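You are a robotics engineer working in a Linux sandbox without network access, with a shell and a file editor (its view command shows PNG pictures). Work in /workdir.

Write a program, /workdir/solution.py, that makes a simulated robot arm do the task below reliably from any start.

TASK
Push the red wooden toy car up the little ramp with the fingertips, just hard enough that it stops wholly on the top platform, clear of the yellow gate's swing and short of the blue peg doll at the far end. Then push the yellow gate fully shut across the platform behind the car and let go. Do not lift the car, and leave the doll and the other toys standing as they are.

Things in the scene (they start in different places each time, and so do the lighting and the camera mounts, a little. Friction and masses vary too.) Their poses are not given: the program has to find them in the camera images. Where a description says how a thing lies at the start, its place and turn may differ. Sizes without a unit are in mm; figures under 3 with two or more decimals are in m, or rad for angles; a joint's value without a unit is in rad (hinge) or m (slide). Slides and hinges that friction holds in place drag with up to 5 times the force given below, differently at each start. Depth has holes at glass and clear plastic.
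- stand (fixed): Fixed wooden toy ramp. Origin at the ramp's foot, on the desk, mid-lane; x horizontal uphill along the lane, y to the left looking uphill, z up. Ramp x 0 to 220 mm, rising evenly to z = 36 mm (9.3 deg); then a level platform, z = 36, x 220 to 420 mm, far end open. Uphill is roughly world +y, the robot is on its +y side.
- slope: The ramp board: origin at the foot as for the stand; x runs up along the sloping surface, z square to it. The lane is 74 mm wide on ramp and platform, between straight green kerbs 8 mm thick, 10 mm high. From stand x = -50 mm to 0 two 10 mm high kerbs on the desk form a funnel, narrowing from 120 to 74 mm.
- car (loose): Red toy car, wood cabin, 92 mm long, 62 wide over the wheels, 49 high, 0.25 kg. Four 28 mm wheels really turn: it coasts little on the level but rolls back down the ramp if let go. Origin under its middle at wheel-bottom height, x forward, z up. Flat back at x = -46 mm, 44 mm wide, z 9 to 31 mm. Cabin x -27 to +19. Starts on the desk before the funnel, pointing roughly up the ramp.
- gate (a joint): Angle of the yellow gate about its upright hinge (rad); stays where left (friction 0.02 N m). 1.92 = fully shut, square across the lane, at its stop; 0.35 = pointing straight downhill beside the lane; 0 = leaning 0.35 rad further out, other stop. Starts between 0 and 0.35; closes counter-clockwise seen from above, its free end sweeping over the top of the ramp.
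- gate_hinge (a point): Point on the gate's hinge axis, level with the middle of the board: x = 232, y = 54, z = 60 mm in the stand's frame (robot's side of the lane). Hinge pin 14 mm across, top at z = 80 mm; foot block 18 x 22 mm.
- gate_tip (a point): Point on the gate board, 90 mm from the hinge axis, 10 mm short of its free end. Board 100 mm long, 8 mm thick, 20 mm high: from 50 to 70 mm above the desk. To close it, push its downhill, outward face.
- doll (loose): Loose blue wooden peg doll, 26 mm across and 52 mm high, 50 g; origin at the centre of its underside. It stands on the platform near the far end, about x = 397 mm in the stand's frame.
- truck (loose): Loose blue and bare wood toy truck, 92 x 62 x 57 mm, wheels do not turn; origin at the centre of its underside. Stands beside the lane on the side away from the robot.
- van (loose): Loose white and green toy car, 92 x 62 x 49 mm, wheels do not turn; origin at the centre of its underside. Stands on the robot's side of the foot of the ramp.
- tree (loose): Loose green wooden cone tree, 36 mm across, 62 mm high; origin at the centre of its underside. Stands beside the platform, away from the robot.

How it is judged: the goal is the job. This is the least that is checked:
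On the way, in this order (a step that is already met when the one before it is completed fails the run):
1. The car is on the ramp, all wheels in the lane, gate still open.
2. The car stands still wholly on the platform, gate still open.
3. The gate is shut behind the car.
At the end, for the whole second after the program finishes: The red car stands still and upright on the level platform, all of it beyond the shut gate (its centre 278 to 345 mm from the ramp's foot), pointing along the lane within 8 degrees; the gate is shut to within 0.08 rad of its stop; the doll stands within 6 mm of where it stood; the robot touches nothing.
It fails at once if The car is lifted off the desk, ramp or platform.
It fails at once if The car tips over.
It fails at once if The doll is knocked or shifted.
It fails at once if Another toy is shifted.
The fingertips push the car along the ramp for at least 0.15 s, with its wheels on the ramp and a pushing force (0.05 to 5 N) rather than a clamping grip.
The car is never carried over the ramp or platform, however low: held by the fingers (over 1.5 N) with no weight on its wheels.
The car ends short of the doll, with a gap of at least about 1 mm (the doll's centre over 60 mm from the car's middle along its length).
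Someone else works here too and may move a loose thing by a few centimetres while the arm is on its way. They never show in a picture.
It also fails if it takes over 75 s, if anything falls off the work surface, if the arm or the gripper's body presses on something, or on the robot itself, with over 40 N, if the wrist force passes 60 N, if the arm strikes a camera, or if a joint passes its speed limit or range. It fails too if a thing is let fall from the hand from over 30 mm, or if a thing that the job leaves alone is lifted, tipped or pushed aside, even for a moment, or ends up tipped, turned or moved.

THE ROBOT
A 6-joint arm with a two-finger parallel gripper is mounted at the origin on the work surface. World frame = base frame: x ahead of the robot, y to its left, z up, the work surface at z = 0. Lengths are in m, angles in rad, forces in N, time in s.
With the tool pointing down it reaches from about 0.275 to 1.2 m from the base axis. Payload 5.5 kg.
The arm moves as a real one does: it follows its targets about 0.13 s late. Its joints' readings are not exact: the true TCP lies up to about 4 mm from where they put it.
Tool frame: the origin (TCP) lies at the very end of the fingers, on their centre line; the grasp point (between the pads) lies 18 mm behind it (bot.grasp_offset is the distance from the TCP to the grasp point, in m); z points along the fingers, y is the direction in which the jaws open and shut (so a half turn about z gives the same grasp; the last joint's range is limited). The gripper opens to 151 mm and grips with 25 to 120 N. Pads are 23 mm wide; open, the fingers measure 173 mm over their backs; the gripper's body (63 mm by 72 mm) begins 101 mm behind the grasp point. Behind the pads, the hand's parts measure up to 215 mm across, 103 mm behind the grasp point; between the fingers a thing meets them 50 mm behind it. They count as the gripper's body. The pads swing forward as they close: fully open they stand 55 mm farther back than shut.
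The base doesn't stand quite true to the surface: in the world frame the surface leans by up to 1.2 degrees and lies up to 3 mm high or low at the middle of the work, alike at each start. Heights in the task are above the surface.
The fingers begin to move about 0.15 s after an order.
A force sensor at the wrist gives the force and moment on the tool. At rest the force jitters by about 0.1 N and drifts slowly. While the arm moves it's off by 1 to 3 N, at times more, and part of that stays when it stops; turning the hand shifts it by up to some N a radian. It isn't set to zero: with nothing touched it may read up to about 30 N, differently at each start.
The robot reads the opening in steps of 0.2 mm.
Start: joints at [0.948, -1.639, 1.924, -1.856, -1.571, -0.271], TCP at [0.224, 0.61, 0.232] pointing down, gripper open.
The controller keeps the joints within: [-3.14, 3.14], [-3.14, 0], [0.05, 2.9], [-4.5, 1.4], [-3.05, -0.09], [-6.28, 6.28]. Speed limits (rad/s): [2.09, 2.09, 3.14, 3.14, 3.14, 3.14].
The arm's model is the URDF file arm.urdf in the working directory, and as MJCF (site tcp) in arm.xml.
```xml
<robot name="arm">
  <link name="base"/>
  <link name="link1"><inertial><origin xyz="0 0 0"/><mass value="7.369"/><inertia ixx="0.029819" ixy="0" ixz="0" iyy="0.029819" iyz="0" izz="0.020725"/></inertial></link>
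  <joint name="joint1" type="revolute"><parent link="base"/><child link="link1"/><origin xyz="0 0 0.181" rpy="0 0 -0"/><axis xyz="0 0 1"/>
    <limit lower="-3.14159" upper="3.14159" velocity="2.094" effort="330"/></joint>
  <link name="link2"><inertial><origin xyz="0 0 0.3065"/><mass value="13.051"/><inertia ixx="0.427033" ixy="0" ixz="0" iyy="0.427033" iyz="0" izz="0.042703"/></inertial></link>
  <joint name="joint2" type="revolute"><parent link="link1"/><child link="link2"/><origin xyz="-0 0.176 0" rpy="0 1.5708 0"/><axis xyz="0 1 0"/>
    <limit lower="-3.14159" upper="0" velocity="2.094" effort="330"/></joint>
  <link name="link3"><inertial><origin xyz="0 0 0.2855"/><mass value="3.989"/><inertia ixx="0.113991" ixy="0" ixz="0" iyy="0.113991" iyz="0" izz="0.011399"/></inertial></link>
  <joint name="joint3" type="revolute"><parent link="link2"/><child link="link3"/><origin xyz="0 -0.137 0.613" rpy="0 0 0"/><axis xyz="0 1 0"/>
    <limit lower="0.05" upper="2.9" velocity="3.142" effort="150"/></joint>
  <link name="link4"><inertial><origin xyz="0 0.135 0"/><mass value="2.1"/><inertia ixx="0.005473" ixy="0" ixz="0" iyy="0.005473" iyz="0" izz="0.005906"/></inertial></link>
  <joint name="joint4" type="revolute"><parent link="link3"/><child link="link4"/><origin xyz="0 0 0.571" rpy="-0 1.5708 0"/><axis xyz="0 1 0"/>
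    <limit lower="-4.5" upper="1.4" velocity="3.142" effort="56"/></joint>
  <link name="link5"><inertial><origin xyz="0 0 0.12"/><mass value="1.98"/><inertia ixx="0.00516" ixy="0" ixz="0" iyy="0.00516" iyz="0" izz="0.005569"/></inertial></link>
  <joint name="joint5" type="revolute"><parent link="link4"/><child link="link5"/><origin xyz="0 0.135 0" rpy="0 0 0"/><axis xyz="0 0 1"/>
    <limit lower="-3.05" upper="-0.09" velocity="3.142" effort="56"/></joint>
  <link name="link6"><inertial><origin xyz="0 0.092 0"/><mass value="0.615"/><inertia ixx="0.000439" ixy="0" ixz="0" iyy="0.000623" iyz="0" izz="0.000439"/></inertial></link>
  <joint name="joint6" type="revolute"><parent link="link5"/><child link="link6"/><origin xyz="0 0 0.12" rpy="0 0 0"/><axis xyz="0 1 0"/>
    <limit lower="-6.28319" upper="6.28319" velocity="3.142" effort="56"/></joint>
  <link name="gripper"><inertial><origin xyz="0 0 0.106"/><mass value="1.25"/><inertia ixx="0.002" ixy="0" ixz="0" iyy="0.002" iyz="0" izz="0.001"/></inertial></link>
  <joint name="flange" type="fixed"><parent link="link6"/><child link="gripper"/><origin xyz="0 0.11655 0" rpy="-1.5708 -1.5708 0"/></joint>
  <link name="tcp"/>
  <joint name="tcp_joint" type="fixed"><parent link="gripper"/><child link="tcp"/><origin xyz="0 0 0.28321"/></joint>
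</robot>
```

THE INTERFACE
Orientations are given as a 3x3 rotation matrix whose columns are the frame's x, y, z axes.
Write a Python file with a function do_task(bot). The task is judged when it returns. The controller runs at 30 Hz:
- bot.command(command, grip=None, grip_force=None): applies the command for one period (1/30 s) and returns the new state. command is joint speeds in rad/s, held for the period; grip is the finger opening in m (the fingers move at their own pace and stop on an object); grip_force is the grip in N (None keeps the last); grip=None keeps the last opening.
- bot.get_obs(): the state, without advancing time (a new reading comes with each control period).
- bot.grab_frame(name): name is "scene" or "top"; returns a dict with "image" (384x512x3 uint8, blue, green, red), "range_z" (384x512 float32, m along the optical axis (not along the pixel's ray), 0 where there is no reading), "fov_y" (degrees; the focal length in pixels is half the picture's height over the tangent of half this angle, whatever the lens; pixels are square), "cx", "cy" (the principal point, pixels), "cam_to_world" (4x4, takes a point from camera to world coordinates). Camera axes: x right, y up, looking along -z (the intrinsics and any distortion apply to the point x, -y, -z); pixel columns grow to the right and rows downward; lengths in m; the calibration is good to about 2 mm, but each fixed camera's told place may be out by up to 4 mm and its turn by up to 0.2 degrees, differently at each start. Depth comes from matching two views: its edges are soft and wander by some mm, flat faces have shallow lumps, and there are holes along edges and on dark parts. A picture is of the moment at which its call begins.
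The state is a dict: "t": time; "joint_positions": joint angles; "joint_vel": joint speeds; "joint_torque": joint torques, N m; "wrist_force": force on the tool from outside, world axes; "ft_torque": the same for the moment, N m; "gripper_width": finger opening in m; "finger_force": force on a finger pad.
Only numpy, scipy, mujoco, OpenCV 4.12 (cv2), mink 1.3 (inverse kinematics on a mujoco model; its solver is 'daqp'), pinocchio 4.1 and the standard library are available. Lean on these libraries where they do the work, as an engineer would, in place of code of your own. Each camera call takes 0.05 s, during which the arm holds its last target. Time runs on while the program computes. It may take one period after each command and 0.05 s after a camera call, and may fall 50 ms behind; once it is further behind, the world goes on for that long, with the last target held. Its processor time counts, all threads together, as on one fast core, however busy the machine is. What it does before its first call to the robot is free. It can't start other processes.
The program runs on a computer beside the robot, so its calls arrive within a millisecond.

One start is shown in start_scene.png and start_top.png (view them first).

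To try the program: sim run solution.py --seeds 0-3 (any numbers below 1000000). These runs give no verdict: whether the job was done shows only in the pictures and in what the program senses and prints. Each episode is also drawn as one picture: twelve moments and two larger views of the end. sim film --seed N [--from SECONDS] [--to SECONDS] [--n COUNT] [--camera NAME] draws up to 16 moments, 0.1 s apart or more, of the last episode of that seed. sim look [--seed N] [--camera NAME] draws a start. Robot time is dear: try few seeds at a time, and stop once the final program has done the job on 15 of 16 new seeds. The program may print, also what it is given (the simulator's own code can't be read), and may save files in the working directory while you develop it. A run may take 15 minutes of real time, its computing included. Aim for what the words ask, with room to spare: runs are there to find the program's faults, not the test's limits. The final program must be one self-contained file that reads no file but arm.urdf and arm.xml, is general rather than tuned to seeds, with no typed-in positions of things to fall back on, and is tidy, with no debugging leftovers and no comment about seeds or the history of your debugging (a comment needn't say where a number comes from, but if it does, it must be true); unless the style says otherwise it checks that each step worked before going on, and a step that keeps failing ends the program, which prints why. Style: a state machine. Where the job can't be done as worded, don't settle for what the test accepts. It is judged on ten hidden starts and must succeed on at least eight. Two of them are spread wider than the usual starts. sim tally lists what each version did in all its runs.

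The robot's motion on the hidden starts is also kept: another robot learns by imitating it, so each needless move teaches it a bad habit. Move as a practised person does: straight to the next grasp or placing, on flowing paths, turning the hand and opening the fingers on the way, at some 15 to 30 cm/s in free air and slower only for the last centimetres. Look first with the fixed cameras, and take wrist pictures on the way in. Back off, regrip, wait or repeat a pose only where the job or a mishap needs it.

View /workdir/start_scene.png

View /workdir/start_top.png

```bash
cd /workdir; ls -la; cat arm.xml; sim --help; nproc
```

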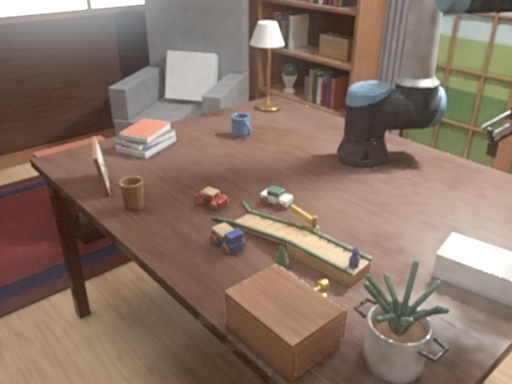

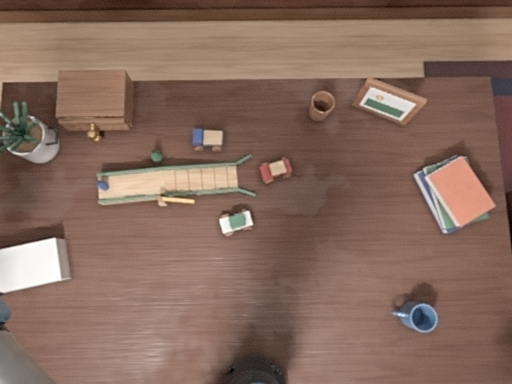

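```text
total 524
drwxr-xr-x  3 agent agent   4096 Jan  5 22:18 .
drwxr-xr-x 23 root  root    4096 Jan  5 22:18 ..
-rw-r--r--  1 agent agent   2863 Jan  1  1970 arm.urdf
-rw-r--r--  1 agent agent   1917 Jan  1  1970 arm.xml
drwxr-xr-x  2 agent agent   4096 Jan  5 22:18 pics
-rw-r--r--  1 agent agent 261772 Jan  1  1970 start_scene.png
-rw-r--r--  1 agent agent 252175 Jan  1  1970 start_top.png
<mujoco model="arm">
  <compiler angle="radian" eulerseq="XYZ"/>
  <worldbody>
    <body name="link1" pos="0 0 0.181" euler="0 0 -0">
      <joint name="joint1" axis="0 0 1" range="-3.14159 3.14159" armature="7.42"/>
      <inertial pos="0 0 0" mass="7.369" fullinertia="0.029819 0.029819 0.020725 0 0 0"/>
      <body name="link2" pos="-0 0.176 0" euler="0 1.5708 0">
        <joint name="joint2" axis="0 1 0" range="-3.14159 0" armature="7.43"/>
        <inertial pos="0 0 0.3065" mass="13.051" fullinertia="0.427033 0.427033 0.042703 0 0 0"/>
        <body name="link3" pos="0 -0.137 0.613" euler="0 0 0">
          <joint name="joint3" axis="0 1 0" range="0.05 2.9" armature="2.79"/>
          <inertial pos="0 0 0.2855" mass="3.989" fullinertia="0.113991 0.113991 0.011399 0 0 0"/>
          <body name="link4" pos="0 0 0.571" euler="-0 1.5708 0">
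            <joint name="joint4" axis="0 1 0" range="-4.5 1.4" armature="0.85"/>
            <inertial pos="0 0.135 0" mass="2.1" fullinertia="0.005473 0.005473 0.005906 0 0 0"/>
            <body name="link5" pos="0 0.135 0" euler="0 0 0">
              <joint name="joint5" axis="0 0 1" range="-3.05 -0.09" armature="0.842"/>
              <inertial pos="0 0 0.12" mass="1.98" fullinertia="0.00516 0.00516 0.005569 0 0 0"/>
              <body name="link6" pos="0 0 0.12" euler="0 0 0">
                <joint name="joint6" axis="0 1 0" range="-6.28319 6.28319" armature="0.833"/>
                <inertial pos="0 0.092 0" mass="0.615" fullinertia="0.000439 0.000623 0.000439 0 0 0"/>
                <body name="gripper" pos="0 0.11655 0" euler="-1.5708 -1.5708 0">
                  <inertial pos="0 0 0.106" mass="1.25" diaginertia="0.002 0.002 0.001"/>
                  <site name="tcp" pos="0 0 0.28321"/>
                </body>
              </body>
            </body>
          </body>
        </body>
      </body>
    </body>
  </worldbody>
</mujoco>usage: sim [-h] {run,look,film,tally} ...

positional arguments:
  {run,look,film,tally}

options:
  -h, --help            show this help message and exit
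4
```

```bash
cd /workdir; sim run -h; sim film -h; mkdir -p data; cat > grab.py <<'E'
import pickle,time,os,numpy as np
def do_task(bot):
    d={'obs':bot.get_obs()}
    d['top']=[bot.grab_frame('top') for _ in range(3)]
    d['scene']=[bot.grab_frame('scene') for _ in range(3)]
    n='data/%d.pkl'%(time.time()*1000)
    pickle.dump(d,open(n,'wb')); print(n, d['obs'], [a for a in dir(bot) if a[0]!='_'])
    for k in ('top','scene'): print({a:b for a,b in d[k][0].items() if a not in('image','range_z')})
E
sim run grab.py --seeds 0-7
```

```text
usage: sim run [-h] [--seeds SEEDS] [--film] program

positional arguments:
  program

options:
  -h, --help     show this help message and exit
  --seeds SEEDS
  --film
usage: sim film [-h] [--seed SEED] [--from START] [--to STOP] [--n N]
                [--camera CAMERA]

options:
  -h, --help       show this help message and exit
  --seed SEED
  --from START
  --to STOP
  --n N
  --camera CAMERA
seed 0: ran (1.6 s)
  peaks (forces smoothed over 0.04 s; joint_speed as a share of its limit): {'wrist_N': 0.03, 'joint_speed': 0.0}
  printed:
    data/1799187596603.pkl {'t': 0.0, 'joint_positions': array([ 0.94799897, -1.6387004 ,  1.92420173, -1.85629969, -1.57079865,
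           -0.27100272]), 'joint_vel': array([ 7.19057901e-04, -3.36840376e-04, -8.96477213e-04, -7.05079232e-04,
           -6.26275881e-04, -8.62206769e-05]), 'joint_torque': array([ 8.73891931e-01, -4.06581722e+01, -4.71147588e+01, -4.51720955e+00,
            7.42486761e-02,  1.36443192e-03]), 'wrist_force': array([ 2.91948209,  5.63681334, -9.44329308]), 'ft_torque': array([ 0.13734415, -0.17496835, -0.06077984]), 'finger_force': 0.0, 'gripper_width': 0.15087} ['IKError', 'command', 'get_obs', 'grab_frame', 'grasp_offset']
    {'fov_y': 51.48374527657398, 'cx': 245.72423482019053, 'cy': 197.54858002483638, 'cam_to_world': array([[ 0.0122703 ,  0.98383231, -0.17867128,  0.34175416],
           [-0.99986053,  0.01409658,  0.00895542,  0.03637483],
           [ 0.01132929,  0.17853648,  0.98386807,  1.23069731],
           [ 0.        ,  0.        ,  0.        ,  1.        ]])}
    {'fov_y': 42.720900248451315, 'cx': 257.2293661970557, 'cy': 190.9655094829681, 'cam_to_world': array([[-0.75203221, -0.3283524 ,  0.57151751,  1.39031503],
           [ 0.65898612, -0.35666922,  0.66221172,  0.99935822],
           [-0.0135961 ,  0.87462664,  0.48460642,  0.77246624],
           [ 0.        ,  0.        ,  0.        ,  1.        ]])}
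seed 1: ran (1.6 s)
  peaks (forces smoothed over 0.04 s; joint_speed as a share of its limit): {'wrist_N': 0.03, 'joint_speed': 0.0}
  printed:
    data/1799187596575.pkl {'t': 0.0, 'joint_positions': array([ 0.94800025, -1.63869923,  1.92419994, -1.85630096, -1.57079829,
           -0.27099933]), 'joint_vel': array([-0.00029809,  0.00038018, -0.00067954, -0.00015413,  0.00220414,
            0.00119719]), 'joint_torque': array([ 8.74769876e-01, -4.06634812e+01, -4.71127550e+01, -4.51660830e+00,
            7.87224914e-02,  3.51515848e-03]), 'wrist_force': array([ 0.84647885, -5.35550846, -2.43458896]), 'ft_torque': array([-0.0485157 ,  0.02783711, -0.06111155]), 'finger_force': 0.0, 'gripper_width': 0.15087} ['IKError', 'command', 'get_obs', 'grab_frame', 'grasp_offset']
    {'fov_y': 51.48374527657398, 'cx': 245.72423482019053, 'cy': 197.54858002483638, 'cam_to_world': array([[ 0.01351524,  0.98294442, -0.1834056 ,  0.34387479],
           [-0.99918827,  0.02023772,  0.03483145,  0.05612172],
           [ 0.03794909,  0.18278597,  0.98242005,  1.21399934],
           [ 0.        ,  0.        ,  0.        ,  1.        ]])}
    {'fov_y': 42.720900248451315, 'cx': 257.2293661970557, 'cy': 190.9655094829681, 'cam_to_world': array([[-0.76479789, -0.34310522,  0.54530999,  1.37356425],
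           [ 0.64305129, -0.35447992,  0.67884389,  1.01954414],
           [-0.03961344,  0.86984067,  0.49173975,  0.77431862],
           [ 0.        ,  0.        ,  0.        ,  1.        ]])}
seed 2: ran (1.6 s)
  peaks (forces smoothed over 0.04 s; joint_speed as a share of its limit): {'wrist_N': 0.03, 'joint_speed': 0.0}
  printed:
    data/1799187596584.pkl {'t': 0.0, 'joint_positions': array([ 0.94800198, -1.63869918,  1.92420077, -1.85629981, -1.57079968,
           -0.2709983 ]), 'joint_vel': array([-0.00048152, -0.00053817,  0.00151186,  0.00043779,  0.00149143,
           -0.00116777]), 'joint_torque': array([ 8.73906475e-01, -4.06670499e+01, -4.71149170e+01, -4.51729025e+00,
            7.46160363e-02, -3.17131362e-03]), 'wrist_force': array([-0.21805353, -2.0557705 , -8.09912735]), 'ft_torque': array([ 0.07172762,  0.11123018, -0.0285053 ]), 'finger_force': 0.0, 'gripper_width': 0.15087} ['IKError', 'command', 'get_obs', 'grab_frame', 'grasp_offset']
    {'fov_y': 51.48374527657398, 'cx': 245.72423482019053, 'cy': 197.54858002483638, 'cam_to_world': array([[ 3.05548617e-03,  9.84225837e-01, -1.76890262e-01,
             3.39955632e-01],
           [-9.99815026e-01, -3.52222549e-04, -1.92299309e-02,
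             2.84103152e-02],
           [-1.89888995e-02,  1.76916299e-01,  9.84042705e-01,
             1.21323340e+00],
           [ 0.00000000e+00,  0.00000000e+00,  0.00000000e+00,
             1.00000000e+00]])}
    {'fov_y': 42.720900248451315, 'cx': 257.2293661970557, 'cy': 190.9655094829681, 'cam_to_world': array([[-0.77301033, -0.30453028,  0.55652164,  1.3635437 ],
           [ 0.63438195, -0.36578713,  0.68099877,  1.02394442],
           [-0.0038163 ,  0.87946637,  0.47594574,  0.76825331],
           [ 0.        ,  0.        ,  0.        ,  1.        ]])}
seed 3: ran (1.6 s)
  peaks (forces smoothed over 0.04 s; joint_speed as a share of its limit): {'wrist_N': 0.03, 'joint_speed': 0.0}
  printed:
    data/1799187596570.pkl {'t': 0.0, 'joint_positions': array([ 0.94800073, -1.63869941,  1.92419948, -1.85629995, -1.57079656,
           -0.271     ]), 'joint_vel': array([-0.00072375,  0.00085581,  0.00073747,  0.00073058,  0.0003096 ,
           -0.00082235]), 'joint_torque': array([ 8.70517962e-01, -4.06730457e+01, -4.71158291e+01, -4.51274817e+00,
            7.65265099e-02, -8.35583460e-04]), 'wrist_force': array([ 2.65506469, -0.01746138,  0.23469565]), 'ft_torque': array([-0.00753884, -0.03361868, -0.01168708]), 'finger_force': 0.0, 'gripper_width': 0.15087} ['IKError', 'command', 'get_obs', 'grab_frame', 'grasp_offset']
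    {'fov_y': 51.48374527657398, 'cx': 245.72423482019053, 'cy': 197.54858002483638, 'cam_to_world': array([[ 0.01476617,  0.99017289, -0.13906694,  0.36851192],
           [-0.99987602,  0.01538313,  0.0033625 ,  0.02512282],
           [ 0.00546874,  0.13900005,  0.99027727,  1.2471009 ],
           [ 0.        ,  0.        ,  0.        ,  1.        ]])}
    {'fov_y': 42.720900248451315, 'cx': 257.2293661970557, 'cy': 190.9655094829681, 'cam_to_world': array([[-0.76955043, -0.31235779,  0.55697823,  1.37988837],
           [ 0.63815437, -0.34409827,  0.68873462,  1.02328978],
           [-0.02347638,  0.88545412,  0.46413346,  0.76907971],
           [ 0.        ,  0.        ,  0.        ,  1.        ]])}
seed 4: ran (1.6 s)
  peaks (forces smoothed over 0.04 s; joint_speed as a share of its limit): {'wrist_N': 0.03, 'joint_speed': 0.0}
  printed:
    data/1799187600245.pkl {'t': 0.0, 'joint_positions': array([ 0.94800055, -1.63869917,  1.9242004 , -1.85629892, -1.57079802,
           -0.27100009]), 'joint_vel': array([-1.77226932e-04,  4.69196874e-04,  1.58131089e-04, -7.49466408e-04,
           -7.87123079e-05,  2.63662180e-04]), 'joint_torque': array([ 8.73200420e-01, -4.06701911e+01, -4.71158472e+01, -4.51568475e+00,
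            7.09953554e-02, -2.47046109e-03]), 'wrist_force': array([-6.60016259, -0.54585148, -1.99999828]), 'ft_torque': array([ 0.00724975,  0.20366345, -0.06119687]), 'finger_force': 0.0, 'gripper_width': 0.15087} ['IKError', 'command', 'get_obs', 'grab_frame', 'grasp_offset']
    {'fov_y': 51.48374527657398, 'cx': 245.72423482019053, 'cy': 197.54858002483638, 'cam_to_world': array([[-0.02575307,  0.98361957, -0.17840774,  0.35972241],
           [-0.99965133, -0.02429837,  0.01033439,  0.02749811],
           [ 0.0058301 ,  0.17861167,  0.98390237,  1.23923808],
           [ 0.        ,  0.        ,  0.        ,  1.        ]])}
    {'fov_y': 42.720900248451315, 'cx': 257.2293661970557, 'cy': 190.9655094829681, 'cam_to_world': array([[-7.52194176e-01, -2.98626486e-01,  5.87389260e-01,
             1.40372590e+00],
           [ 6.58941438e-01, -3.40454587e-01,  6.70736055e-01,
             1.01447026e+00],
           [-3.20183237e-04,  8.91578878e-01,  4.52865324e-01,
             7.62158914e-01],
           [ 0.00000000e+00,  0.00000000e+00,  0.00000000e+00,
             1.00000000e+00]])}
seed 5: ran (1.6 s)
  peaks (forces smoothed over 0.04 s; joint_speed as a share of its limit): {'wrist_N': 0.03, 'joint_speed': 0.0}
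  printed:
    data/1799187600259.pkl {'t': 0.0, 'joint_positions': array([ 0.94800083, -1.63870053,  1.92420007, -1.85630191, -1.57079778,
           -0.27100171]), 'joint_vel': array([ 0.00038321,  0.00167323, -0.00014059, -0.00140573,  0.0010535 ,
           -0.00010935]), 'joint_torque': array([ 8.73600881e-01, -4.06776113e+01, -4.71199023e+01, -4.51381873e+00,
            6.99087418e-02,  1.62986234e-03]), 'wrist_force': array([ 1.30052313, -6.63388946, -1.29328265]), 'ft_torque': array([-0.40669833, -0.13567222,  0.27514321]), 'finger_force': 0.0, 'gripper_width': 0.15087} ['IKError', 'command', 'get_obs', 'grab_frame', 'grasp_offset']
    {'fov_y': 51.48374527657398, 'cx': 245.72423482019053, 'cy': 197.54858002483638, 'cam_to_world': array([[-0.00572401,  0.9855608 , -0.16922514,  0.34612385],
           [-0.99985622, -0.0029395 ,  0.01670044,  0.03616131],
           [ 0.01596186,  0.16929641,  0.98543592,  1.24601018],
           [ 0.        ,  0.        ,  0.        ,  1.        ]])}
    {'fov_y': 42.720900248451315, 'cx': 257.2293661970557, 'cy': 190.9655094829681, 'cam_to_world': array([[-0.76409822, -0.3124541 ,  0.56438138,  1.40157885],
           [ 0.64478827, -0.34272072,  0.68322076,  1.01925474],
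           [-0.02004994,  0.88595426,  0.46333903,  0.76986251],
           [ 0.        ,  0.        ,  0.        ,  1.        ]])}
seed 6: ran (1.6 s)
  peaks (forces smoothed over 0.04 s; joint_speed as a share of its limit): {'wrist_N': 0.03, 'joint_speed': 0.0}
  printed:
    data/1799187600253.pkl {'t': 0.0, 'joint_positions': array([ 0.94799885, -1.63870074,  1.92420002, -1.8563005 , -1.57080011,
           -0.27099852]), 'joint_vel': array([-0.00081162,  0.00138904,  0.00068486, -0.0008656 ,  0.00012895,
            0.0003734 ]), 'joint_torque': array([ 8.71941493e-01, -4.06706185e+01, -4.71151849e+01, -4.51189073e+00,
            7.84906607e-02,  1.55535939e-03]), 'wrist_force': array([-2.95296584,  7.49307548,  0.83622937]), 'ft_torque': array([0.19777707, 0.06316498, 0.05260343]), 'finger_force': 0.0, 'gripper_width': 0.15087} ['IKError', 'command', 'get_obs', 'grab_frame', 'grasp_offset']
    {'fov_y': 51.48374527657398, 'cx': 245.72423482019053, 'cy': 197.54858002483638, 'cam_to_world': array([[ 0.01718498,  0.98033109, -0.19661036,  0.33942086],
           [-0.99957244,  0.02149716,  0.01981942,  0.04019682],
           [ 0.02365616,  0.1961857 ,  0.98028137,  1.21113262],
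           [ 0.        ,  0.        ,  0.        ,  1.        ]])}
    {'fov_y': 42.720900248451315, 'cx': 257.2293661970557, 'cy': 190.9655094829681, 'cam_to_world': array([[-0.76020402, -0.31668853,  0.56727261,  1.39181112],
           [ 0.64964752, -0.36123416,  0.66893048,  1.02568785],
           [-0.00692436,  0.87705089,  0.48034758,  0.77746321],
           [ 0.        ,  0.        ,  0.        ,  1.        ]])}
seed 7: ran (1.6 s)
  peaks (forces smoothed over 0.04 s; joint_speed as a share of its limit): {'wrist_N': 0.03, 'joint_speed': 0.0}
  printed:
    data/1799187600249.pkl {'t': 0.0, 'joint_positions': array([ 0.94799932, -1.63869913,  1.92419975, -1.8563024 , -1.57079801,
           -0.27100129]), 'joint_vel': array([-6.03007563e-04,  1.76454804e-04,  6.54220985e-04,  3.95544816e-05,
            1.81981589e-03, -9.36448305e-04]), 'joint_torque': array([ 8.73095295e-01, -4.06660539e+01, -4.71184664e+01, -4.50802972e+00,
            7.15138658e-02, -5.88528742e-03]), 'wrist_force': array([ 1.57317853, -5.26401899,  0.58593358]), 'ft_torque': array([-0.10283235, -0.03704303, -0.00512817]), 'finger_force': 0.0, 'gripper_width': 0.15087} ['IKError', 'command', 'get_obs', 'grab_frame', 'grasp_offset']
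    {'fov_y': 51.48374527657398, 'cx': 245.72423482019053, 'cy': 197.54858002483638, 'cam_to_world': array([[ 2.86935407e-02,  9.80605948e-01, -1.93877938e-01,
             3.29102736e-01],
           [-9.99588106e-01,  2.80426912e-02, -6.10122142e-03,
             3.64659831e-02],
           [-5.46034881e-04,  1.93973147e-01,  9.81006687e-01,
             1.22190778e+00],
           [ 0.00000000e+00,  0.00000000e+00,  0.00000000e+00,
             1.00000000e+00]])}
    {'fov_y': 42.720900248451315, 'cx': 257.2293661970557, 'cy': 190.9655094829681, 'cam_to_world': array([[-0.75720506, -0.33912455,  0.55824281,  1.36642302],
           [ 0.65177503, -0.3363198 ,  0.67976342,  1.00390842],
           [-0.04277635,  0.87856902,  0.47569597,  0.74845631],
           [ 0.        ,  0.        ,  0.        ,  1.        ]])}
8 run
```

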